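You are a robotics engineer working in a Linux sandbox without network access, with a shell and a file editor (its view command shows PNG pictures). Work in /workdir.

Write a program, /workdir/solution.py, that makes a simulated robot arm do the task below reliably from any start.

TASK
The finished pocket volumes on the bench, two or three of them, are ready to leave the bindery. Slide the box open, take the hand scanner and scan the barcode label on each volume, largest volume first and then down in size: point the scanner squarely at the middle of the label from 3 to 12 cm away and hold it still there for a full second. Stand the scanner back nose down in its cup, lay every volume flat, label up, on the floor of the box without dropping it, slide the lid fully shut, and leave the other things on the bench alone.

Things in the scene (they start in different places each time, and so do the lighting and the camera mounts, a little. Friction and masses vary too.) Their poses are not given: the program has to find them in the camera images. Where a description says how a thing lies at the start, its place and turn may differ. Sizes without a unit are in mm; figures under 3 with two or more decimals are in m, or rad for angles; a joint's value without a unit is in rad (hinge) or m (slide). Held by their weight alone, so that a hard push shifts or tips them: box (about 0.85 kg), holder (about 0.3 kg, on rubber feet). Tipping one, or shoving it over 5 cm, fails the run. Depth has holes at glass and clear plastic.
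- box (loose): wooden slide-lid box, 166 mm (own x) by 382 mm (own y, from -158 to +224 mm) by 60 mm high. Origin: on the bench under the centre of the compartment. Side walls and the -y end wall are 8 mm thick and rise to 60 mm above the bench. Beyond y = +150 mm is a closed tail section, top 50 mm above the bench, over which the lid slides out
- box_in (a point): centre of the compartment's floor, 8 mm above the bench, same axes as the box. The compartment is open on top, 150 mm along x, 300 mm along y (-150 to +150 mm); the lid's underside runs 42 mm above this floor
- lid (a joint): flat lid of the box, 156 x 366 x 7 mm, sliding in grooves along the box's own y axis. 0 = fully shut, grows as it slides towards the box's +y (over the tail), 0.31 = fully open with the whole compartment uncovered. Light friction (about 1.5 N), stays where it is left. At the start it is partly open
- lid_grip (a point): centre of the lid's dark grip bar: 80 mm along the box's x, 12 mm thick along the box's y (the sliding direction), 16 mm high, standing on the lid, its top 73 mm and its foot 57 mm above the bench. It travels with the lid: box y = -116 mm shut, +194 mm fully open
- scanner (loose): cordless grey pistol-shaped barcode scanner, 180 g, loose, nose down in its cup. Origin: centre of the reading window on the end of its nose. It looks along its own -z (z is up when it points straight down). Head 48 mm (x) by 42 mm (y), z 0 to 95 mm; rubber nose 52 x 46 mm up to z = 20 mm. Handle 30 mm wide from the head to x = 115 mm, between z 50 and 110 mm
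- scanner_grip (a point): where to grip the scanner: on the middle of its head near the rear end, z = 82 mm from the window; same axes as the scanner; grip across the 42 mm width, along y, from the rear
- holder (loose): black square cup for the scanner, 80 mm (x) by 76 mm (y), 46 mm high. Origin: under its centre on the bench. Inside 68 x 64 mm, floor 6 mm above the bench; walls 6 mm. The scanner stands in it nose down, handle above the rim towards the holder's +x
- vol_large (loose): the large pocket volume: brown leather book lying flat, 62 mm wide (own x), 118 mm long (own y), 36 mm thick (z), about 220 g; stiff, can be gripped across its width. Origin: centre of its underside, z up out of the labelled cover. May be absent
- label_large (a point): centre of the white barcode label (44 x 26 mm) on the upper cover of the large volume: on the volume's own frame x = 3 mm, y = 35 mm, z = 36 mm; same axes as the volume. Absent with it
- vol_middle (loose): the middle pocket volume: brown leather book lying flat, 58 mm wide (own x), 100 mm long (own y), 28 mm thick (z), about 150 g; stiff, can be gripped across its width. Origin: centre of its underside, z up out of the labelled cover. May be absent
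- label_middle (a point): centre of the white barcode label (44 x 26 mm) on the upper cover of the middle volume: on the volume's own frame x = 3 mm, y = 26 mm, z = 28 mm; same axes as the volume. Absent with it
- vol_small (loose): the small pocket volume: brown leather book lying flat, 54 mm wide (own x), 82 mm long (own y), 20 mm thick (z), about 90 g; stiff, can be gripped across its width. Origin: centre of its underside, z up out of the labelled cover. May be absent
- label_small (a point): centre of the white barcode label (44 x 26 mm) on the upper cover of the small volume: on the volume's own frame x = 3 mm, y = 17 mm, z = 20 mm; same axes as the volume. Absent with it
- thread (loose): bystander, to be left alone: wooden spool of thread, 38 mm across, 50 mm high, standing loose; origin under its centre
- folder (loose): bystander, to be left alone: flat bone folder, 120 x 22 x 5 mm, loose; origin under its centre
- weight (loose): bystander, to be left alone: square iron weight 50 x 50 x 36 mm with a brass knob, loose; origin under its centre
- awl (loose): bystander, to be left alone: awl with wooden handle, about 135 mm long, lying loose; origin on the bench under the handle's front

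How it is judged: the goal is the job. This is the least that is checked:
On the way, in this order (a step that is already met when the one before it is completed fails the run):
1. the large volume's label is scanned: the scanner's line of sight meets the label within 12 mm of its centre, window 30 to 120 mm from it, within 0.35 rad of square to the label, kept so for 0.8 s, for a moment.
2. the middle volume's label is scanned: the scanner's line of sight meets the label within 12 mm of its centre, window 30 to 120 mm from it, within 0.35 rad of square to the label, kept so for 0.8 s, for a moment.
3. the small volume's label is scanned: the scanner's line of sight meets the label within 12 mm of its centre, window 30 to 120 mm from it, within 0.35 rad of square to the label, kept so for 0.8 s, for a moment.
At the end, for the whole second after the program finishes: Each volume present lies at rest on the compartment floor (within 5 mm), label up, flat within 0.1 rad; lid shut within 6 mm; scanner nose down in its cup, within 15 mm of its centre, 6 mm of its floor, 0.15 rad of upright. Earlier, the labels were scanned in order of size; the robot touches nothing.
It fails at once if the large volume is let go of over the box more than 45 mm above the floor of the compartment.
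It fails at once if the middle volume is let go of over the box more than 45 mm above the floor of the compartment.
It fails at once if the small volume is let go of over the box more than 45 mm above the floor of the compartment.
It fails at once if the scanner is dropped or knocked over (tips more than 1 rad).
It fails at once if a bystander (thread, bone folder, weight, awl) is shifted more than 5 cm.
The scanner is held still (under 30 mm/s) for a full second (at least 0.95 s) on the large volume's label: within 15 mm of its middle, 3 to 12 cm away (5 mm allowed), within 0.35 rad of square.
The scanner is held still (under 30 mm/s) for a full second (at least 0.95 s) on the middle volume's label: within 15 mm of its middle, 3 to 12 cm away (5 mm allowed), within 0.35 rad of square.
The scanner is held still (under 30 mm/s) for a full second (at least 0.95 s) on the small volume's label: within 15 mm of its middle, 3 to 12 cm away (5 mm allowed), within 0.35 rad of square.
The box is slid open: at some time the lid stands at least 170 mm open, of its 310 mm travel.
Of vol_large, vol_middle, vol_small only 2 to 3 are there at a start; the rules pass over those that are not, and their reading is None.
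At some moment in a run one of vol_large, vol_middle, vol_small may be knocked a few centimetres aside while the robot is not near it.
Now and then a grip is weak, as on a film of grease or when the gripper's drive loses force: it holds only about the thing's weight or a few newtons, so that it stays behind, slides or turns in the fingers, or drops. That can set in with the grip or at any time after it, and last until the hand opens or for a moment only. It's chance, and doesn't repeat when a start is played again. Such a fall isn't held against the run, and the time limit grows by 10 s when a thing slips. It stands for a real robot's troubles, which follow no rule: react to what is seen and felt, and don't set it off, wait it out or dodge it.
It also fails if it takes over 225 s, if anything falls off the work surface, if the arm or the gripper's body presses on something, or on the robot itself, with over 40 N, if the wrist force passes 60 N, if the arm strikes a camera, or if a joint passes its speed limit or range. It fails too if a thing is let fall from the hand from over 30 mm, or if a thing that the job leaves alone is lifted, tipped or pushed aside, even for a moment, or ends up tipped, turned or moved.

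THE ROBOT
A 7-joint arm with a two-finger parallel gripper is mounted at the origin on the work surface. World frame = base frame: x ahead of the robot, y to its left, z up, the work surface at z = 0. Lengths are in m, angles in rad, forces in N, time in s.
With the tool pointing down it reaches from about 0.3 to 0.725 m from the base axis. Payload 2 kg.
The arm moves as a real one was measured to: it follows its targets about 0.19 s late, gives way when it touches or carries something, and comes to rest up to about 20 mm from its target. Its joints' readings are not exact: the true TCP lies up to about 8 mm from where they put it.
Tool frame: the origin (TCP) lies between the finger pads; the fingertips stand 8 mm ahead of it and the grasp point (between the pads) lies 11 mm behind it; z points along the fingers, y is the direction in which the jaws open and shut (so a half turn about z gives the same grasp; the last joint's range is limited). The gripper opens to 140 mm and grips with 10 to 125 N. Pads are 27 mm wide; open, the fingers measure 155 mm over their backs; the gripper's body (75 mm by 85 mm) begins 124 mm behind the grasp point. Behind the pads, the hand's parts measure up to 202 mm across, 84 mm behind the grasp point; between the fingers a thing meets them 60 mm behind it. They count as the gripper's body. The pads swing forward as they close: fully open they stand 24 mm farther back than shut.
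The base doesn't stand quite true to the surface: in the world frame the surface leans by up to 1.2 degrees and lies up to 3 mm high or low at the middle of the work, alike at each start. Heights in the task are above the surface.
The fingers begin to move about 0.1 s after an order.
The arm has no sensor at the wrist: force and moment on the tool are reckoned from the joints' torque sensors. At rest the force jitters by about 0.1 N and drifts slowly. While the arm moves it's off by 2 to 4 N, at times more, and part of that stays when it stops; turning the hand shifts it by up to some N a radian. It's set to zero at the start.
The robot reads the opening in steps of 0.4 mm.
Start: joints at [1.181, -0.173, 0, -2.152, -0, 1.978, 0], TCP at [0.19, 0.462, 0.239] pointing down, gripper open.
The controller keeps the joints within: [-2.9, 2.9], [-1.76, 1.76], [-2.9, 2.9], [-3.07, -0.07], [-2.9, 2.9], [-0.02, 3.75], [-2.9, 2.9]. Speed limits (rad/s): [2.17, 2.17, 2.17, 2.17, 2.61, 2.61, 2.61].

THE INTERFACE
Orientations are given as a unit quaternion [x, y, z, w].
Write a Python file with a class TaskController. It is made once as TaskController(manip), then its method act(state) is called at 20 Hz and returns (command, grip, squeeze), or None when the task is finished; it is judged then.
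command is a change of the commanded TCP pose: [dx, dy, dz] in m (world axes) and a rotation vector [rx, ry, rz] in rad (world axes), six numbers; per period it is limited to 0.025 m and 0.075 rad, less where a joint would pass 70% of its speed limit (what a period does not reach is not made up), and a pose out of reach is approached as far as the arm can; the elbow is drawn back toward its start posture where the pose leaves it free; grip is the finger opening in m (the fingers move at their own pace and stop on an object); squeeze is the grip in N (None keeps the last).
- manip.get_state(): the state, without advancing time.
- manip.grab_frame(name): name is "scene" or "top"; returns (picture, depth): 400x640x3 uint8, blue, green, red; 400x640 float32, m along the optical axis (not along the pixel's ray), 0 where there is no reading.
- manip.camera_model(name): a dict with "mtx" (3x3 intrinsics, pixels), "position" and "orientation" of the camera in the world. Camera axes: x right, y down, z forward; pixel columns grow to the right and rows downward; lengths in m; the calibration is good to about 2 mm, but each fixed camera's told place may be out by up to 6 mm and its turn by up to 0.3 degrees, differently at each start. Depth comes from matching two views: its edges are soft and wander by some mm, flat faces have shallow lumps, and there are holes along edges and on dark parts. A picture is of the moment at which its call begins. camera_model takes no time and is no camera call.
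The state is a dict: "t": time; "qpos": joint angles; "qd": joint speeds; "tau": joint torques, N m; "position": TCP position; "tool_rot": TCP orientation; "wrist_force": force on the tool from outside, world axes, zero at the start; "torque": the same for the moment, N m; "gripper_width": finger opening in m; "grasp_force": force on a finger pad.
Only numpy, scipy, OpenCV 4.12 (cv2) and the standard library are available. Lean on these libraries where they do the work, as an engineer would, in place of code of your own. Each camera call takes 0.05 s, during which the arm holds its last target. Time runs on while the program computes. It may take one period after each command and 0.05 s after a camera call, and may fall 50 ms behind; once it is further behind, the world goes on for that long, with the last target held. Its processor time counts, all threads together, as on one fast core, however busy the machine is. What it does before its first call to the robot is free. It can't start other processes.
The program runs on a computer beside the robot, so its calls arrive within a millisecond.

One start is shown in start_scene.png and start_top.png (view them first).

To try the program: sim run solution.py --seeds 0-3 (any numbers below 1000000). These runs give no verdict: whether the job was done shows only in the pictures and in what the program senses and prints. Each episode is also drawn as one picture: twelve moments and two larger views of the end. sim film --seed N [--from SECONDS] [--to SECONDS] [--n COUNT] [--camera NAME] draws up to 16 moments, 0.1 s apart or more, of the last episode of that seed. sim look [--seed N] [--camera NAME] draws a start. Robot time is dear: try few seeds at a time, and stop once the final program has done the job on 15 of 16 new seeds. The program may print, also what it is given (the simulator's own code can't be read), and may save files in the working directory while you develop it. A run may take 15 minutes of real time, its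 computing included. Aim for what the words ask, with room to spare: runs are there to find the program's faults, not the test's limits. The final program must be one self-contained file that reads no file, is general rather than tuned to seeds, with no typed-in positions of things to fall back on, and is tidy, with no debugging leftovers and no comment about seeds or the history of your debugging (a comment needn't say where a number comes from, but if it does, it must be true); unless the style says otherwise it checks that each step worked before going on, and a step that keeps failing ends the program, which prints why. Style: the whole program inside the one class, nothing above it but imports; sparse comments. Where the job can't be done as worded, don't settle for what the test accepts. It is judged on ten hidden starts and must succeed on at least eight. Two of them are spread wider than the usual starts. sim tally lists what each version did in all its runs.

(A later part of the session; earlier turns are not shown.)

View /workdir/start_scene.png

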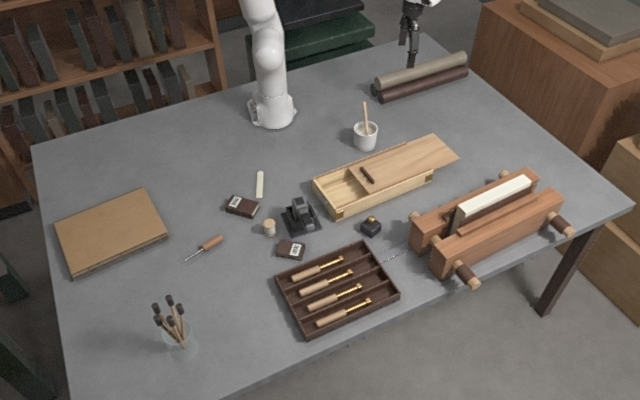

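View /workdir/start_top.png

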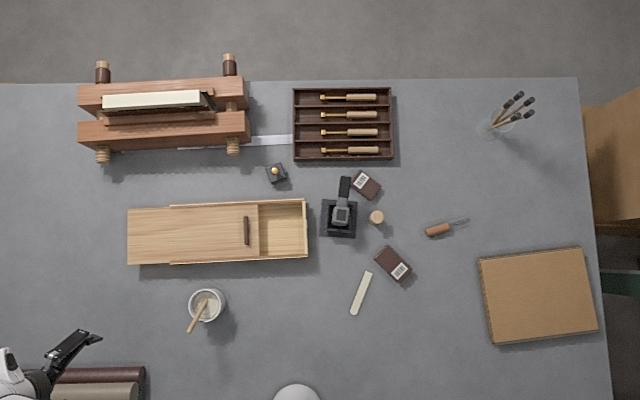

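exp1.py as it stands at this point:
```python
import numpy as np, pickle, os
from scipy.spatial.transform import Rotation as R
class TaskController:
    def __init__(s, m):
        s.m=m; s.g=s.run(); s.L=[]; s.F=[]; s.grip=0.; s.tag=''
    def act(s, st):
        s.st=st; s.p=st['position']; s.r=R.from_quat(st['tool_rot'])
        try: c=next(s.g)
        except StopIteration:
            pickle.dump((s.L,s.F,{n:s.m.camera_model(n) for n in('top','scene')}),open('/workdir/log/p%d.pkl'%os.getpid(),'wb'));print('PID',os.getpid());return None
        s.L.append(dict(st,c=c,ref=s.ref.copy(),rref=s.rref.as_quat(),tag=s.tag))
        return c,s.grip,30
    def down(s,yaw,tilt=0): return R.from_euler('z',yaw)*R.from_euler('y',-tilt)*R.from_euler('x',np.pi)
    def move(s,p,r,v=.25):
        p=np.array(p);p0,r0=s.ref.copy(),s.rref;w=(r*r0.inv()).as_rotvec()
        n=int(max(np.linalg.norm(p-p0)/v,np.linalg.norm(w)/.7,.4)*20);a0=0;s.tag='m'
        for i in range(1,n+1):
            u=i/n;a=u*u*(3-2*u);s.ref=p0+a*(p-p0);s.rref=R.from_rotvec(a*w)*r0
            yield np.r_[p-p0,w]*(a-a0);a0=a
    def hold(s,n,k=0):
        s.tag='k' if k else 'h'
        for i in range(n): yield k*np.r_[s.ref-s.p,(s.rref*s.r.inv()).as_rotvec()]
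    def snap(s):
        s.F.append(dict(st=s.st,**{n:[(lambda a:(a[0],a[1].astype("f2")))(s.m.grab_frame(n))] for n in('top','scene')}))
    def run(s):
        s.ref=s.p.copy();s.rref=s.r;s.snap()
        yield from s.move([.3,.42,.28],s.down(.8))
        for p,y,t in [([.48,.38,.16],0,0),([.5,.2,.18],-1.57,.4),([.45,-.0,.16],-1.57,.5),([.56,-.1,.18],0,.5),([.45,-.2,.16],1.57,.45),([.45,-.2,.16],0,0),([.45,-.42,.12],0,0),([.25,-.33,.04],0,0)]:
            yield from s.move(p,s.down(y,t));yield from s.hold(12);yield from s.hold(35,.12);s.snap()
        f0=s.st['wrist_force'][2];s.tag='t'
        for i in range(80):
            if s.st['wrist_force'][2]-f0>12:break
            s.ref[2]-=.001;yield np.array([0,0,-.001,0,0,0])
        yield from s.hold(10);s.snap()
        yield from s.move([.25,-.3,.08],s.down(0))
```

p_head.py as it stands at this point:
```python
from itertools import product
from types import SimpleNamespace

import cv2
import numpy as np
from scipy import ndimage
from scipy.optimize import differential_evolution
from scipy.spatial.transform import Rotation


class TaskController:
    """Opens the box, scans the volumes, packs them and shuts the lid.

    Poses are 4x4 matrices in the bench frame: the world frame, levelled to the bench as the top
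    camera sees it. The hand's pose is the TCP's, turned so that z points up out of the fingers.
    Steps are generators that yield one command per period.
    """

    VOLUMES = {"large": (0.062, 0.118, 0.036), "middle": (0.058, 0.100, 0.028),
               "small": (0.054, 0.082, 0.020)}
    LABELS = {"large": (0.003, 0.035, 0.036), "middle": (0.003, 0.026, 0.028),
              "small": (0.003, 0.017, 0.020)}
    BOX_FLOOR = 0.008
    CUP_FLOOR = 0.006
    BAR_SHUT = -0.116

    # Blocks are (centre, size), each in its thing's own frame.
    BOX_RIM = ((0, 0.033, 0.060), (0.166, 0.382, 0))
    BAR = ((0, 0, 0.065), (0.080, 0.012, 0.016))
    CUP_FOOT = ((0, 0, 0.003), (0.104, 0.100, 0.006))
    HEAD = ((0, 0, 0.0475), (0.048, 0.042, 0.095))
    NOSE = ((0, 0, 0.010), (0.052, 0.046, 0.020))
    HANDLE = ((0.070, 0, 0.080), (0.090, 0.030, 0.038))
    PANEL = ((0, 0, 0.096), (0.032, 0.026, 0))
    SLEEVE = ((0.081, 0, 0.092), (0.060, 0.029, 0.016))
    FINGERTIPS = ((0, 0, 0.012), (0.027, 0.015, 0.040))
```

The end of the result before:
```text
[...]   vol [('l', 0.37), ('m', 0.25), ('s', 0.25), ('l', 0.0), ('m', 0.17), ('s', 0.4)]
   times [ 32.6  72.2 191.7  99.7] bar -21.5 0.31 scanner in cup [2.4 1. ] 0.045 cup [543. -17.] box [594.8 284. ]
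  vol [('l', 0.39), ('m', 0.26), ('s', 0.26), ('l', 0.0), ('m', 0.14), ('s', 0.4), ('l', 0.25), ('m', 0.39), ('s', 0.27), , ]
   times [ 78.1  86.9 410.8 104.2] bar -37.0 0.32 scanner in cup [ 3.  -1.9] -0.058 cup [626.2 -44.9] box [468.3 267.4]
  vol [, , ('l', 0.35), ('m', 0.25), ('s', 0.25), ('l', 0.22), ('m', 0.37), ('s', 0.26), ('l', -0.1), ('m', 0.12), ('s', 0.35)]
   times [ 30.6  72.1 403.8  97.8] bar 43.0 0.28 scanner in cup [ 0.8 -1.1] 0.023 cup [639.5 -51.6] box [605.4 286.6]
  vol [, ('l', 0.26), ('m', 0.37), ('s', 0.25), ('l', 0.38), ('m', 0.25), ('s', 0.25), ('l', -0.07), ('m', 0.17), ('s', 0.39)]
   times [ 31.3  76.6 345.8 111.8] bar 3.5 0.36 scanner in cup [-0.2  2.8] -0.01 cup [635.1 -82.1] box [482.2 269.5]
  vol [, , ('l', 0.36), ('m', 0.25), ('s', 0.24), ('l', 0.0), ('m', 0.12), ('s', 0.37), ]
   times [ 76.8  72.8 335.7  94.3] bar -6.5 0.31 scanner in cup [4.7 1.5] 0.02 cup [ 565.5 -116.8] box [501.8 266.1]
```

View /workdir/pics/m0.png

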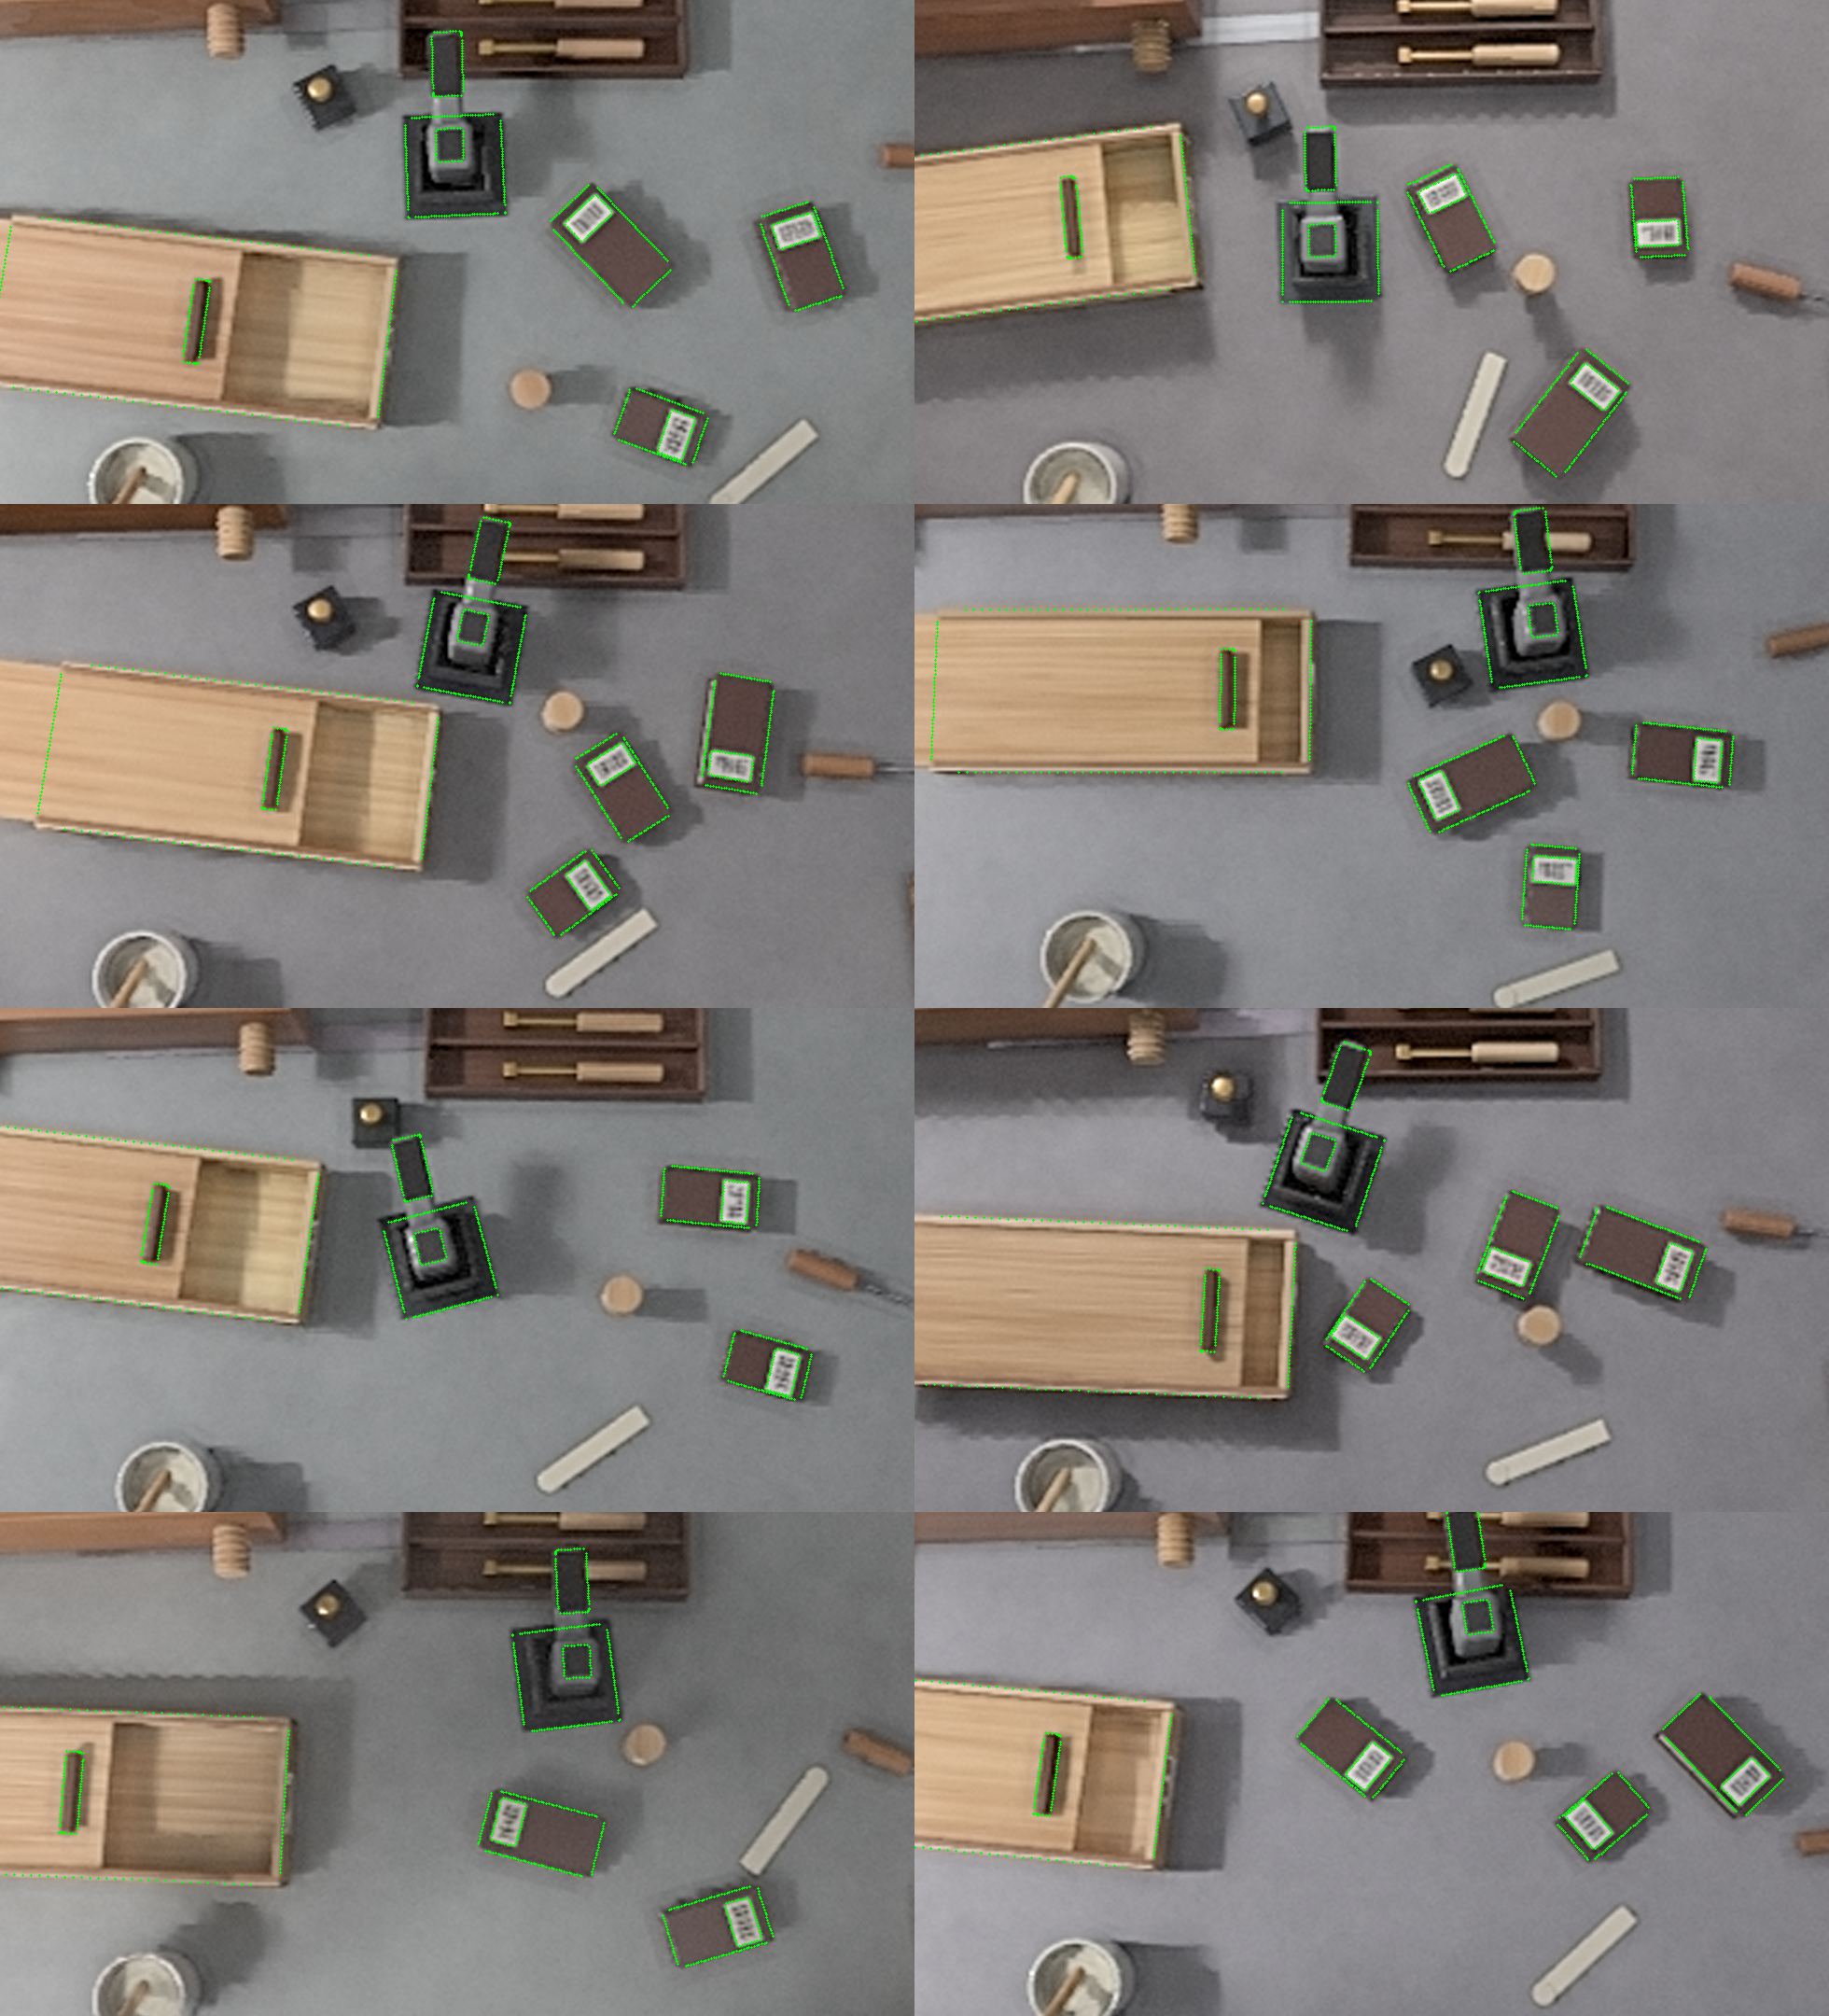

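```bash
cd /workdir; sed -i 's/(0.104, 0.100, 0.006)/(0.106, 0.102, 0.006)/' p_head.py; cat > p_main.py <<'E'
    PERIOD = 0.05
    # The share of each of the latest commands that the arm has yet to carry out.
    LAG = np.array([1, 0.95, 0.8, 0.55, 0.35, 0.15])
    # With the hand drawn in to here, the top camera sees the whole work area.
    LOOKOUT = (0.30, 0.12, 0.26)
    SCAN_DISTANCE = 0.06

    def __init__(self, manip):
        cv2.setNumThreads(1)
        self.manip = manip
        self.cameras = {}
        self.level = np.eye(4)
        self.offsets = []
        self.grip, self.squeeze = 0.14, 40
        self.recent = np.zeros((len(self.LAG), 6))
        self.error = np.zeros(6)
        self.force = np.zeros(3)
        self.job = self._run()

    def act(self, state):
        self.state = state
        self.force = self.force + 0.5 * (state["wrist_force"] - self.force)
        try:
            step = next(self.job)
        except StopIteration:
            print("Done: volumes scanned and packed, scanner in its cup, lid shut.")
            return None
        except RuntimeError as failure:
            print(f"Stopped: {failure}")
            return None
        return (step.reshape(2, 3) @ self.level[:3, :3]).ravel(), self.grip, self.squeeze

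    # The job

    def _run(self):
        yield from self._attempt("find the things", self._survey)
        yield from self._calibrate()
        yield from self._attempt("open the box", self._slide_lid, 0.300, 0.015)
        self.unscanned = [name for name in self.VOLUMES if name in self.slots]
        yield from self._attempt("scan the labels", self._use_scanner, tries=6)
        for name in self.slots:
            yield from self._attempt(f"pack the {name} volume", self._pack, name, tries=5)
        yield from self._attempt("stand the scanner in its cup", self._use_scanner)
        yield from self._attempt("shut the box", self._slide_lid, 0.0, 0.004)

    def _attempt(self, title, step, *args, tries=3):
        for _ in range(tries):
            try:
                return (yield from step(*args))
            except RuntimeError as failure:
                reason = failure
                print(f"{self.state['t']:.1f} s: a try to {title} failed: {reason}")
        raise RuntimeError(f"could not {title}: {reason}")

    def _survey(self):
        yield np.zeros(6)
        top_level, scene_level = self._setup_camera("top"), self._setup_camera("scene")
        self.level = self._stepped(top_level, self._gap(top_level, scene_level) / 2)
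        self.target = self._hand()
        self.top, self.scene = self._view("top", 4), self._view("scene", 4)
        self.box = self._find_box(self.top)
        self.volumes = self._find_volumes(self.top)
        self.scanner = self._find_scanner(self.top)
        if len(self.volumes) < 2:
            raise RuntimeError("fewer than two volumes were found")
        if self.scanner is None:
            raise RuntimeError("the scanner was not found")
        self.cup = self._find_cup(self.top, self.scanner)
        self._align_scene_camera(self.scene)
        self._map_obstacles()
        names = [name for name in self.VOLUMES if name in self.volumes]
        self.slots = dict(zip(names, (0.083, -0.003, -0.085) if len(names) == 3 else (0.055, -0.055)))

    def _look(self):
        """Draws the arm in and takes a fresh view from the top."""
        yaw = np.clip(self._yaw(self.target), -0.8, 1.4)
        yield from self._travel(self._pose(self.LOOKOUT, yaw))
        yield from self._wait(0.2)
        self.top = self._view("top")
        self._map_obstacles()

    def _calibrate(self):
        """Measures how far the cameras put the hand from where the joints do, at both ends of the work."""
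        self.grip = 0.0
        offsets = []
        for y in (0.22, -0.18):
            offsets.append((yield from self._attempt("sight the fingertips", self._sight_fingertips, y, [])))
        before = self._hand()
        self.offsets = np.array(offsets)
        self.target = self._stepped(self.target, self._gap(before, self._hand()))
        self._trace("offsets", self.offsets)

    def _sight_fingertips(self, y, tried):
        spots = np.array(list(product(np.arange(0.44, 0.56, 0.02), y + np.arange(-0.06, 0.07, 0.02), [0.17])))
        backdrop = np.min([self._sample(view, ndimage.minimum_filter(view.light, 19), spots)
                           for view in (self.top, self.scene)], axis=0)
        for spot in tried:
            backdrop[np.linalg.norm(spots - spot, axis=1) < 0.05] -= 1
        tried.append(spots[np.argmax(backdrop)])
        yield from self._travel(self._pose(tried[-1], -np.pi / 2, -0.55 + 0.8 * y))
        yield from self._wait(0.6)
        views = [self._view("top"), self._view("scene")]
        seen = hand = self._hand()
        for reach, shift in ((0.005, 0.022), (0.0025, 0.005)):
            scores = [self._edges(view, seen, [(self.FINGERTIPS, view.dark)], reach) for view in views]
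            seen = self._fit(scores, seen, [shift] * 3, rounds=40)[0]
        self._trace("tips", hand, seen, [score(seen) for score in scores])
        if min(score(seen) for score in scores) < 0.15:
            raise RuntimeError("they do not stand out in both cameras")
        return np.r_[hand[1, 3], (seen - hand)[:3, 3]]

    # The lid

    def _lid_opening(self):
        self.box = self._refit_box(self.top, self.box)
        bar, score = self._find_bar(self.top, self.box)
        self._trace("lid", self.box, bar - self.BAR_SHUT, score)
        if score < 0.12:
            raise RuntimeError("the lid's grip bar was not found")
        return bar - self.BAR_SHUT

    def _slide_lid(self, goal, tolerance):
        """Pushes the bar along between loosely closed fingers, so that they cannot drag the box."""
        def at(opening, z=0.071):
            return self.box @ self._pose((0, self.BAR_SHUT + opening, z))

        try:
            start = self._lid_opening()
            self.grip, self.squeeze = 0.036, 20
            yield from self._travel(at(start, 0.105))
            yield from self._settle(0.003)
            if (yield from self._move([at(start)], 0.06, guard=8)):
                raise RuntimeError("the fingers met something above the lid")
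            self.grip = 0.016
            yield from self._wait(0.2)
            way = np.sign(goal - start)
            if abs(goal - start) > 0.02:
                yield from self._move([at(goal - way * 0.012)], 0.12, guard=15)
            yield from self._move([at(goal + way * 0.004)], 0.025, guard=12)
            yield from self._settle(0.0015, 0.7)
            self._trace("lidend", np.linalg.inv(self.box) @ self._hand())
        except RuntimeError:
            yield from self._withdraw(0.036)
            raise
        yield from self._withdraw(0.036)
        opening = self._lid_opening()
        if abs(opening - goal) > tolerance:
            raise RuntimeError(f"the lid stands {opening * 1000:.0f} mm open")

    # The scanner

    def _scanner_is_home(self):
        self.scanner = self._find_scanner(self.top)
        self.cup = self._find_cup(self.top, self.cup)
        self._trace("home", self.scanner, self.cup)
        return self.scanner is not None and np.linalg.norm((self.scanner - self.cup)[:2, 3]) < 0.012

    def _use_scanner(self):
        if self._scanner_is_home() and not self.unscanned:
            return
        trouble = None
        try:
            yield from self._take_scanner()
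            while self.unscanned:
                yield from self._scan(self.unscanned[0])
                self.unscanned.pop(0)
        except RuntimeError as failure:
            trouble = failure
        if self._holding():
            yield from self._return_scanner()
        yield from self._withdraw(0.07)
        if trouble:
            raise trouble
        if not self._scanner_is_home():
            raise RuntimeError("the scanner does not stand in its cup")

    def _take_scanner(self):
        if self.scanner is None:
            raise RuntimeError("the scanner was not found")
        grasp = self.scanner @ self._pose((0.006, 0, 0.066))
        self.grip = 0.07
        yield from self._travel(grasp @ self._pose((0, 0, 0.06)))
        yield from self._grasp(grasp, 0.042, 70)
        self.held = np.linalg.inv(self._hand()) @ self.scanner
        self.held = self._pose(self.held[:3, 3] * (1, 0, 1), pitch=-np.arcsin(self.held[2, 0]))
        yield from self._move([self._stepped(self.target, np.array([0, 0, 0.08, 0, 0, 0]))], 0.1)
        if not self._holding():
            raise RuntimeError("the scanner stayed behind")

    def _sight_scanner(self, view):
        """Updates the scanner's pose in the hand; it can only slide and turn between the pads."""
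        if not self._holding():
            raise RuntimeError("the scanner slipped out of the hand")
        self._trace("inhand", self._hand(), self.held)

    def _side_on(self, place):
        """The yaw at which the scanner, at this place, shows the scene camera its side."""
        x, y = self.cameras["scene"].pose[:2, 3] - place[:2]
        return np.arctan2(y, x) + 1.4

    def _scan(self, name):
        for _ in range(5):
            label = self._apply(self.volumes[name], [self.LABELS[name]])[0]
            aim = self._pose(label + (0, 0, self.SCAN_DISTANCE), self._side_on(label))
            yield from self._travel(aim @ np.linalg.inv(self.held), hang=0.066, radius=0.05)
            yield from self._settle(0.002)
            yield from self._wait(0.2, servo=False)
            start = self._hand()
            yield from self._wait(1.3, servo=False)
            view = self._view("scene")
            self._sight_scanner(view)
            if not self._still_there(view, name):
                yield from self._look()
                self.volumes.update(self._find_volumes(self.top))
            scanner = self._hand() @ self.held
            x, y, z = self._apply(np.linalg.inv(scanner) @ self.volumes[name], [self.LABELS[name]])[0]
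            drift = np.linalg.norm(self._gap(start, self._hand())[:3])
            self._trace("scan", name, np.array([x, y, z, drift]), self._tilt(scanner))
            if np.hypot(x, y) < 0.006 and 0.04 < -z < 0.11 and self._tilt(scanner) < 0.2 and drift < 0.003:
                return
        raise RuntimeError(f"the scanner would not stay on the {name} volume's label")

    def _return_scanner(self):
        home = self.cup @ self._pose((0, 0, self.CUP_FLOOR)) @ np.linalg.inv(self.held)
        yield from self._travel(self._at_height(home, home[2, 3] + 0.06), hang=0.066, radius=0.05)
        yield from self._settle(0.002)
        self._trace("cupdown", (yield from self._set_down(home)))

    # The volumes

    def _still_there(self, view, name):
        pose = self.volumes[name]
        seen, score = self._fit([self._volume_edges(view, name, pose)], pose,
                                (0.01, 0.01, 0), (0, 0, 0.2), rounds=15)
        gap = self._gap(pose, seen)
        self._trace("there", name, gap[[0, 1, 5]], score)
        return score > 0.14 and np.linalg.norm(gap[:2]) < 0.005 and abs(gap[5]) < 0.1

    def _is_packed(self, name):
        """Whether the volume lies flat on the box's floor and leaves room for those still to come."""
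        pose = self.volumes[name]
        width, length, thickness = self.VOLUMES[name]
        corners = np.array(list(product((-width / 2, width / 2), (-length / 2, length / 2), [thickness])))
        inside = self._apply(np.linalg.inv(self.box) @ pose, corners)
        smooth = cv2.medianBlur(np.nan_to_num(self.top.height), 5)
        tops = self._sample(self.top, smooth, self._apply(pose, corners * (0.6, 0.75, 1)))
        names = list(self.slots)
        in_the_way = any(inside[:, 1].min() - 0.046 < self.slots[other] < inside[:, 1].max() + 0.046
                         for other in names[names.index(name) + 1:])
        self._trace("packed", name, np.linalg.inv(self.box) @ pose, tops - thickness - self.BOX_FLOOR, in_the_way)
        return (np.all(np.abs(inside[:, :2]) < (0.080, 0.155)) and not in_the_way
                and np.all(np.abs(tops - thickness - self.BOX_FLOOR) < 0.009))

    def _pack(self, name):
        trouble = None
        self.volumes = self._find_volumes(self.top)
        if name in self.volumes:
            try:
                yield from self._carry(name)
            except RuntimeError as failure:
                trouble = failure
        yield from self._withdraw(self.VOLUMES[name][0] + 0.014)
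        self.box = self._refit_box(self.top, self.box)
        self.volumes = self._find_volumes(self.top)
        if name not in self.volumes:
            raise RuntimeError("it is not to be seen label up")
        if not self._is_packed(name):
            raise trouble or RuntimeError("it does not lie flat in its place")

    def _carry(self, name):
        width, length, _ = self.VOLUMES[name]
        volume = self.volumes[name]
        grasp, self.grip = self._plan_grasp(name)
        yield from self._travel(self._at_height(grasp, grasp[2, 3] + 0.06))
        yield from self._settle(0.003)
        if not self._still_there(self._view("scene", 2), name) and self._still_there(self.scene, name):
            raise RuntimeError("it has been moved")
        yield from self._grasp(grasp, width, 50)
        grasp = self._hand()
        grip = np.linalg.inv(volume) @ grasp
        side = np.sign(grip[1, 0])
        grip = self._pose(grip[:3, 3] * (0, 1, 1), side * np.pi / 2, -np.arcsin(grip[2, 0]))
        place = self.box @ self._pose((0, self.slots[name], self.BOX_FLOOR), -side * np.pi / 2) @ grip
        load = dict(hang=grip[2, 3] + 0.008, radius=length / 2 + abs(grip[1, 3]) + 0.025)
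        for goal in (place, grasp):
            yield from self._travel(self._at_height(goal, goal[2, 3] + 0.075), **load)
            yield from self._settle(0.003)
            if not self._holding():
                raise RuntimeError("it slipped out of the hand")
            short = yield from self._set_down(goal)
            self._trace("down", name, short)
            if short < 0.025:
                return

    def _plan_grasp(self, name):
        """The hand's pose and opening that best keep clear of the volume's neighbours."""
        width, length, thickness = self.VOLUMES[name]
        volume = self.volumes[name]
        if volume[2, 3] < 0.004:
            volume = self._at_height(volume, 0)
        points = self._apply(np.linalg.inv(volume), self.obstacles)
        own = self._distance(points, ((0, 0, 0), (width, length, 2 * thickness))) < 0.009
        points = points[~own & (np.hypot(points[:, 0], points[:, 1]) < 0.14) & (points[:, 2] > 0.004)]
        points = np.vstack([points[::len(points) // 1500 + 1], (1, 1, 1)])
        outward = np.arctan2(volume[1, 3], volume[0, 3])
        yaw = np.pi / 2 * np.sign(self._wrap(outward / 2 - self._yaw(volume)))
        options = []
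        for shift, spare, tips, pitch in product(np.linspace(-1, 1, 9) * (length / 2 - 0.018),
                                                 (0.026, 0.018, 0.012), (0.005, 0.009), (0, -0.3, 0.3)):
            grip = self._pose((0, shift, tips + 0.005 + 0.013 * abs(pitch)), yaw, pitch)
            room = self._room(self._apply(np.linalg.inv(grip), points), width + spare)
            merit = (min(room, 0.008) + 0.7 * min(spare / 2, 0.009) + 0.01 * spare
                     - 0.12 * abs(shift) - 0.1 * tips - 0.012 * abs(pitch))
            options.append((merit, room, grip, width + spare))
        _, room, grip, opening = max(options, key=lambda option: option[0])
        self._trace("grasp", name, room, grip, opening)
        return volume @ grip, opening

    def _room(self, points, opening):
        """The least distance of points, in the hand's frame, from the fingers and their links."""
        points = np.c_[points[:, 0], np.abs(points[:, 1]) - opening / 2, points[:, 2]]
        return min(self._distance(points, block).min() for block in self.FINGER)

    # The hand

    def _hand(self):
        pose = self.level @ self._from_quat(self.state["position"], self.state["tool_rot"])
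        pose[:3, 1:3] *= -1
        if len(self.offsets):
            left, right = self.offsets
            share = np.clip((pose[1, 3] - left[0]) / (right[0] - left[0]), -0.3, 1.4)
            pose[:3, 3] += (left + share * (right - left))[1:]
        return pose

    def _holding(self):
        return self.grip == 0 and self.state["gripper_width"] > 0.025

    def _grasp(self, pose, width, squeeze):
        yield from self._settle(0.002)
        if (yield from self._move([pose], 0.06, guard=7)):
            raise RuntimeError("the fingers met something on the way down")
        yield from self._settle(0.0015, 0.6)
        self.grip, self.squeeze = width + 0.004, squeeze
        yield from self._wait(0.25, servo=False)
        self.grip = 0.0
        yield from self._wait(0.5, servo=False)
        self._trace("gripped", self.state["gripper_width"], self.state["grasp_force"], self._gap(pose, self._hand()))
        if abs(self.state["gripper_width"] - width) > 0.007:
            self.grip = width + 0.02
            raise RuntimeError(f"the fingers closed to {self.state['gripper_width'] * 1000:.0f} mm")

    def _set_down(self, pose):
        """Lowers the load until it is felt to rest; returns how far above pose that was."""
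        z = pose[2, 3]
        if not (yield from self._move([self._at_height(pose, z + 0.010)], 0.06, guard=7)):
            yield from self._move([self._at_height(pose, z - 0.014)], 0.016, guard=5)
        yield from self._wait(0.15, servo=False)
        return self._hand()[2, 3] - z

    def _withdraw(self, opening):
        self.grip = max(self.grip, opening)
        yield from self._wait(0.45, servo=False)
        yield from self._look()

    # Motion

    def _map_obstacles(self):
        view = self.top
        arm = ndimage.maximum_filter(view.height > 0.2, 13)
        flat_things = (view.yellow > 0.05) & (view.light > 0.9)
        points = view.xyz[((view.height > 0.010) | flat_things) & ~arm & self._in_reach(view.xyz)]
        self.obstacles = np.maximum(points, (-np.inf, -np.inf, 0.005))

    def _headroom(self, start, end, radius):
        """The height of the tallest thing within radius of a straight path."""
        points = self.obstacles[::5]
        way, away = (end - start)[:2], points[:, :2] - start[:2]
        along = np.clip(away @ way / (way @ way + 1e-9), 0, 1)
        near = np.linalg.norm(away - np.outer(along, way), axis=1) < radius
        return points[near, 2].max(initial=0.04)

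    def _travel(self, goal, hang=0.025, radius=0.075):
        """Up, across and down, so that what hangs below the TCP clears all things on the way."""
        start = self.target
        z = self._headroom(start[:3, 3], goal[:3, 3], radius) + hang + 0.018
        path = [self._at_height(pose, z) for pose in (start, goal) if pose[2, 3] < z]
        if np.linalg.norm((goal - start)[:2, 3]) < 0.015:
            path = []
        if (yield from self._move(path + [goal], 0.25, guard=25)):
            raise RuntimeError("the hand ran into something")

    def _move(self, path, speed, guard=None):
        """Moves through the poses; stops and returns True if a force above guard resists."""
        steps = np.zeros((0, 6))
        for start, goal in zip([self.target] + path, path):
            gap = self._gap(start, goal)
            distance, angle = np.linalg.norm(gap.reshape(2, 3), axis=1)
            count = int(max(distance / speed, angle / 0.85, 2.2 * np.sqrt(distance), 0.2) / self.PERIOD) + 1
            share = np.linspace(0, 1, count + 1)
            leg = np.outer(np.diff(share ** 2 * (3 - 2 * share)), gap)
            overlap = min(4, count // 2, len(steps) // 2)
            steps = np.vstack([steps, np.zeros((count - overlap, 6))])
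            steps[-count:] += leg
        calm = self.force
        for step in steps:
            yield self._servo(step)
            way = step[:3] / (np.linalg.norm(step[:3]) + 1e-9)
            if guard and (calm - self.force) @ way > guard:
                self._trace("guard", self.force - calm)
                yield self._servo(np.r_[way * (self._gap(self.target, self._hand())[:3] @ way), 0, 0, 0], False)
                return True
            calm = calm + 0.03 * (self.force - calm)
        yield self._servo(self._gap(self.target, path[-1]))
        return False

    def _settle(self, tolerance, patience=1.5):
        good = 0
        for _ in range(int(patience / self.PERIOD)):
            yield self._servo(np.zeros(6))
            distance, angle = np.linalg.norm(self._gap(self._hand(), self.target).reshape(2, 3), axis=1)
            good = good + 1 if distance < tolerance and angle < 6 * tolerance else 0
            if good == 3:
                return

    def _wait(self, seconds, servo=True):
        for _ in range(round(seconds / self.PERIOD)):
            yield self._servo(np.zeros(6), servo)

    def _servo(self, step, feedback=True):
        """The command that advances the target by step, with PI feedback against the joints' friction."""
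        error = self._gap(self._hand(), self.target) - self.LAG @ self.recent
        command = step + feedback * (0.17 * error + 0.5 * (error - self.error))
        self.error = error
        self.recent = np.vstack([step, self.recent[:-1]])
        self.target = self._stepped(self.target, step)
        return command

E
python3 - <<'E'
t=open('p_head.py').read().rstrip()+"""
    # One finger, from the face of its pad outwards.
    FINGER = (((0, 0.004, 0.018), (0.027, 0.008, 0.046)), ((0, 0.012, 0.050), (0.032, 0.024, 0.030)),
              ((0, 0.010, 0.105), (0.040, 0.070, 0.080)))

"""
open('p_head.py','w').write(t)
E
cat > p_dev.py <<'E'

import os, pickle, traceback
Base=TaskController
class Rec:
    def __init__(s,m,o): s.m=m;s.o=o;s.n=0
    def camera_model(s,n): return s.m.camera_model(n)
    def get_state(s): return s.m.get_state()
    def grab_frame(s,n):
        a=s.m.grab_frame(n);np.savez(f'{s.o.dir}/f{s.n}.npz',i=a[0],d=(a[1]*1e4).clip(0,65535).astype('u2'));s.n+=1;return a
class TaskController(Base):
    def __init__(s,m):
        s.dir='/workdir/log/p%d'%os.getpid();os.makedirs(s.dir,exist_ok=True);print('PID',os.getpid())
        s.f=open(s.dir+'/log.pkl','wb');Base.__init__(s,Rec(m,s))
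    def _put(s,*a): pickle.dump((s.state['t'],)+a,s.f);s.f.flush()
    def _view(s,name,frames=3):
        c=s.cameras[name];s._put('view',name,s.manip.n,frames,c.pose,c.grey,c.mtx);return Base._view(s,name,frames)
    def _trace(s,*a): s._put(*a)
    def act(s,st):
        r=Base.act(s,st)
        if r is not None and hasattr(s,'target'): s._put('st',st,s._hand(),s.target,s.error,r)
        return r
E
cat > run.sh <<'E'
#!/bin/bash
cat p_head.py p_main.py p_see.py p_dev.py $2 > dev.py
sim run dev.py --seeds $1 > run.log; grep -v -e PID -e 'printed:' run.log | sed 's/(forces smo.*limit)//'
python3 - <<'P'
import re,os,shutil
for b in re.split(r'(?m)^seed ',open('run.log').read())[1:]:
    m=re.search(r'PID (\d+)',b)
    if m: d='log/s'+b.split(':')[0];shutil.rmtree(d,ignore_errors=True);os.rename(f'log/p{m[1]}',d)
P
E
cat > lg.py <<'E'
import pickle,sys,numpy as np
from scipy.spatial.transform import Rotation as R
np.set_printoptions(precision=1,suppress=True,linewidth=200)
def load(s):
    f=open(f'log/s{s}/log.pkl','rb');L=[]
    while 1:
        try:L.append(pickle.load(f))
        except Exception:return L
def fm(x):
    if isinstance(x,np.ndarray):
        if x.shape==(4,4): return '<%s ypr %.2f %.2f %.2f>'%(x[:3,3]*1e3,*R.from_matrix(x[:3,:3]).as_euler('ZYX'))
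        return str(x*1e3).replace('\n','')
    if isinstance(x,(float,np.floating)): return '%.4f'%x
    if isinstance(x,(list,tuple)): return '['+' '.join(map(fm,x))+']'
    return str(x)
if __name__=='__main__':
    L=load(sys.argv[1])
    if len(sys.argv)>2:
        for l in [l for l in L if l[1]=='st' and float(sys.argv[2])<=l[0]<=float(sys.argv[3])][::int(sys.argv[4])]:
            st=l[2];print('%.2f'%l[0],fm(l[3]),'e',l[5]*1e3,'F',st['wrist_force'],'T',st['torque']*100,'w%.1f g%.1f'%(st['gripper_width']*1e3,st['grasp_force']))
    else:
      for l in L:
        if l[1]=='volumes': print('%.1f'%l[0],'volumes',[(n[0],round(float(s),2)) for s,p,n in l[2] if s>.1])
        elif l[1] not in('st','view','scanner','align'): print('%.1f'%l[0],*map(fm,l[1:]))
E
rm -f log/*.pkl; time ./run.sh 0-1; python3 lg.py 0;python3 lg.py 1
```

```text
seed 0: ran (32.15 s, 0.8 s of it while the program computed)
  peaks : {'wrist_N': 51.69, 'joint_speed': 0.69}
    16.3 s: a try to open the box failed: the lid stands 264 mm open
    24.1 s: a try to open the box failed: the lid stands 260 mm open
    30.9 s: a try to open the box failed: the hand ran into something
    Stopped: could not open the box: the hand ran into something
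seed 1: ran (153.32 s, 5.08 s of it while the program computed)
  peaks : {'wrist_N': 24.93, 'joint_speed': 0.7}
    18.0 s: a try to open the box failed: the lid stands 274 mm open
    26.2 s: a try to open the box failed: the lid stands 274 mm open
    88.8 s: a try to pack the middle volume failed: the fingers met something on the way down
    95.8 s: a try to pack the middle volume failed: the fingers met something on the way down
    137.8 s: a try to shut the box failed: the lid stands 8 mm open
    144.8 s: a try to shut the box failed: the lid stands 7 mm open
    151.9 s: a try to shut the box failed: the lid stands 7 mm open
    Stopped: could not shut the box: the lid stands 7 mm open
seed 0 drawn, picture: /workdir/pics/film_23_0.png
seed 1 drawn, picture: /workdir/pics/film_23_1.png
2 run
0.1 volumes [('l', 0.39), ('m', 0.26), ('s', 0.26), ('l', 0.27), ('m', 0.38), ('s', 0.26), ('m', 0.15), ('s', 0.39)]
5.2 tips <[441.1 280.6 170.2] ypr -1.58 -0.38 0.00> <[441.2 289.7 175.5] ypr -1.58 -0.38 0.00> [0.4872 0.3930]
7.9 tips <[ 458.1 -138.3  171.2] ypr -1.57 -0.69 0.00> <[ 458.5 -131.3  172.8] ypr -1.57 -0.69 0.00> [0.5395 0.4364]
7.9 offsets [[ 280.6    0.1    9.1    5.3] [-138.3    0.4    7.     1.6]]
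7.9 lid <[455.9 165.6   0. ] ypr -0.12 0.00 0.00> 0.1440 0.3395
14.0 lidend <[ -0.1 189.2  70. ] ypr 0.00 0.00 -0.00>
16.3 lid <[458.9 190.3   0. ] ypr -0.11 0.00 0.00> 0.2635 0.4364
16.3 lid <[461.6 212.    0. ] ypr -0.10 0.00 0.00> 0.2415 0.4317
21.7 lidend <[ -1.1 194.1  80.8] ypr -0.00 -0.00 0.01>
24.1 lid <[465.1 234.2   0. ] ypr -0.12 0.00 0.00> 0.2600 0.4622
24.1 lid <[466.2 241.7   0. ] ypr -0.11 0.00 0.00> 0.2520 0.4530
29.6 lidend <[ -1.  190.2  80.9] ypr -0.00 0.00 0.00>
30.8 guard [ 14425.7   7077.1 -33498.4]
0.1 volumes [('m', 0.2), ('s', 0.41), ('l', 0.25), ('m', 0.4), ('s', 0.27), ('l', 0.39), ('m', 0.27), ('s', 0.26)]
5.2 tips <[502.5 159.1 170.1] ypr -1.58 -0.38 0.00> <[491.1 173.6 169.1] ypr -1.58 -0.38 0.00> [0.5785 0.3515]
7.6 tips <[ 562.7 -178.2  169.6] ypr -1.57 -0.69 0.01> <[ 553.5 -165.   166.7] ypr -1.57 -0.69 0.01> [0.4677 0.4363]
7.6 offsets [[ 159.1  -11.3   14.5   -1.1] [-178.2   -9.2   13.2   -2.9]]
7.6 lid <[554.3 296.2   0. ] ypr 0.11 0.00 0.00> 0.0740 0.3785
15.2 lidend <[  2.2 189.2  71.7] ypr 0.00 -0.00 -0.00>
18.0 lid <[552.3 321.    0. ] ypr 0.13 0.00 0.00> 0.2735 0.3710
18.0 lid <[550.2 337.4   0. ] ypr 0.13 0.00 0.00> 0.2570 0.3725
23.2 lidend <[  0.7 188.8  70.9] ypr 0.00 -0.00 0.00>
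26.2 lid <[547.1 362.2   0. ] ypr 0.13 0.00 0.00> 0.2740 0.3770
26.2 lid <[545.6 373.1   0. ] ypr 0.13 0.00 0.00> 0.2630 0.3770
31.6 lidend <[  0.9 188.7  70.6] ypr 0.00 -0.00 0.00>
34.7 lid <[545.7 373.5   0. ] ypr 0.13 0.00 0.00> 0.2980 0.3729
34.7 home <[526.4   2.    6. ] ypr 0.01 0.00 0.00> <[527.7   1.7   0. ] ypr 0.04 0.00 0.00>
39.1 gripped 0.0398 69.2967 [ 2.1  0.9  0.   3.8 -2.3 -0.1]
44.3 inhand <[ 385.4 -260.7  164.4] ypr 1.18 -0.00 -0.01> <[ -8.3  -0.  -66. ] ypr 0.00 0.00 0.00>
44.3 there large [ -0.2   1.3 -41.9] 0.2665
44.3 scan large [  0.9   3.2 -62.5   2.4] 0.0100
48.2 inhand <[ 583.2 -113.   153.6] ypr 1.00 0.00 0.01> <[ -8.3  -0.  -66. ] ypr 0.00 0.00 0.00>
48.2 there middle [  -1.9   -5.8 -138.2] 0.0366
50.1 volumes [('m', 0.21), ('s', 0.41), ('l', 0.25), ('m', 0.4), ('s', 0.27), ('l', 0.39), ('m', 0.27), ('s', 0.26)]
50.1 scan middle [ -18.4 -308.  -171.2  381.6] 0.0173
54.5 inhand <[550.2 -66.1 154.1] ypr 0.98 -0.00 0.00> <[ -8.3  -0.  -66. ] ypr 0.00 0.00 0.00>
54.5 there middle [ 1.1  0.2 21.3] 0.3036
54.5 scan middle [ -0.2  -1.5 -60.    0.3] 0.0031
58.9 inhand <[ 537.7 -333.3  145.5] ypr 1.23 -0.01 0.01> <[ -8.3  -0.  -66. ] ypr 0.00 0.00 0.00>
58.9 there small [  0.1  -1.6 -11.1] 0.3366
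58.9 scan small [ -1.5  -2.8 -59.8   0.9] 0.0081
63.8 guard [-2396.3  1257.5  6027.8]
64.0 cupdown -0.0000
66.2 home <[527.    1.6   6. ] ypr 0.03 0.00 0.00> <[527.7   1.7   0. ] ypr 0.04 0.00 0.00>
66.2 volumes [('m', 0.18), ('s', 0.41), ('l', 0.23), ('m', 0.4), ('s', 0.27), ('l', 0.39), ('m', 0.26), ('s', 0.25)]
66.2 grasp large 0.0215 <[ 0.  0. 10.] ypr 1.57 0.00 0.00> 0.0880
69.3 there large [-1.5  0.1  4. ] 0.2721
71.8 gripped 0.0603 52.6873 [ 1.8 -0.8 -0.1 -0.8 -2.7 -0.1]
78.5 guard [-3414.5 -1713.1 14716. ]
78.7 down large 0.0002
81.6 volumes [('m', 0.2), ('s', 0.41), ('l', 0.27), ('m', 0.2), ('s', 0.19), ('l', 0.26), ('m', 0.4), ('s', 0.27)]
81.6 packed large <[-2.6 79.1  6.1] ypr -1.55 0.00 0.00> [-4.   0.8 -1.4 -1.2] False
81.6 volumes [('m', 0.2), ('s', 0.41), ('l', 0.27), ('m', 0.2), ('s', 0.19), ('l', 0.26), ('m', 0.4), ('s', 0.27)]
81.6 grasp middle -0.0039 <[  0. -16.  10.] ypr 1.57 0.00 0.00> 0.0760
85.2 there middle [ 0.9  0.7 19.8] 0.3135
86.2 guard [-4949.1  1111.  11522.5]
88.8 volumes [('m', 0.17), ('s', 0.41), ('l', 0.27), ('m', 0.21), ('s', 0.19), ('l', 0.25), ('m', 0.4), ('s', 0.27)]
88.8 packed middle <[ -85.4 -443.4   -0. ] ypr -1.45 0.00 0.00> [ -8.9 -13.  -10.5 -10.8] False
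88.8 volumes [('m', 0.17), ('s', 0.41), ('l', 0.27), ('m', 0.21), ('s', 0.19), ('l', 0.25), ('m', 0.4), ('s', 0.27)]
88.8 grasp middle -0.0039 <[  0. -16.  10.] ypr 1.57 0.00 0.00> 0.0840
92.3 there middle [1.  0.8 1. ] 0.3137
93.2 guard [-7399.2   436.5 27819.8]
95.8 volumes [('m', 0.2), ('s', 0.41), ('l', 0.28), ('m', 0.2), ('s', 0.19), ('l', 0.24), ('m', 0.4), ('s', 0.27)]
95.8 packed middle <[ -85.3 -443.6   -0.3] ypr -1.44 0.00 0.00> [ -9.9 -11.3 -11.1 -13.3] False
95.8 volumes [('m', 0.2), ('s', 0.41), ('l', 0.28), ('m', 0.2), ('s', 0.19), ('l', 0.24), ('m', 0.4), ('s', 0.27)]
95.8 grasp middle 0.0019 <[  0. -32.  10.] ypr 1.57 0.00 0.00> 0.0700
99.3 there middle [ 0.6  1.2 -5.8] 0.3241
101.9 gripped 0.0559 51.7532 [ 2.5  0.3  1.   2.2 -5.5 -0.3]
108.0 guard [  -19.7 -1906.6  6235.4]
108.2 down middle 0.0003
110.8 volumes [('m', 0.19), ('s', 0.41), ('l', 0.21), ('m', 0.28), ('s', 0.22), ('l', 0.27), ('m', 0.2), ('s', 0.2)]
110.8 packed middle <[ 1.6 -5.8  5.9] ypr -1.52 0.00 0.00> [-3.7 -6.1 -1.9 -1.4] False
110.8 volumes [('m', 0.19), ('s', 0.41), ('l', 0.21), ('m', 0.28), ('s', 0.22), ('l', 0.27), ('m', 0.2), ('s', 0.2)]
110.8 grasp small 0.0476 <[ 0.  0. 10.] ypr -1.57 0.00 0.00> 0.0800
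115.1 there small [ -0.6  -1.3 -12.2] 0.3389
117.5 gripped 0.0512 52.3564 [ 1.  -0.7  0.9 -1.8 -2.9 -0.1]
124.5 guard [-1324.4 -1238.6  6239.7]
124.7 down small -0.0005
127.3 volumes [('m', 0.21), ('s', 0.26), ('l', 0.22), ('m', 0.27), ('s', 0.22), ('l', 0.28), ('m', 0.2), ('s', 0.2)]
127.3 packed small <[ -0.8 -88.8   8. ] ypr 1.59 0.00 0.00> [-6.4 -4.   0.5  0.8] False
127.3 home <[528.6   1.6   6. ] ypr 0.04 0.00 0.00> <[527.9   0.2   0. ] ypr 0.04 0.00 0.00>
127.3 lid <[545.7 373.5   0. ] ypr 0.13 0.00 0.00> 0.2985 0.3760
135.6 lidend <[  -1.6 -117.4   72. ] ypr -0.00 0.00 0.01>
137.8 lid <[545.5 362.6   0. ] ypr 0.13 0.00 0.00> 0.0075 0.3916
137.8 lid <[545.5 362.5   0. ] ypr 0.13 0.00 0.00> 0.0075 0.3918
142.5 lidend <[   2.8 -119.6   69.4] ypr -0.00 -0.00 0.00>
144.8 lid <[549.6 350.4   0. ] ypr 0.14 0.00 0.00> 0.0070 0.3952
144.8 lid <[549.5 350.4   0. ] ypr 0.14 0.00 0.00> 0.0070 0.3957
149.6 lidend <[   2.1 -120.6   68.9] ypr -0.00 -0.00 -0.00>
151.9 lid <[553.8 337.9   0. ] ypr 0.16 0.00 0.00> 0.0070 0.3885

real	2m13.298s
user	0m0.055s
sys	0m0.020s
```

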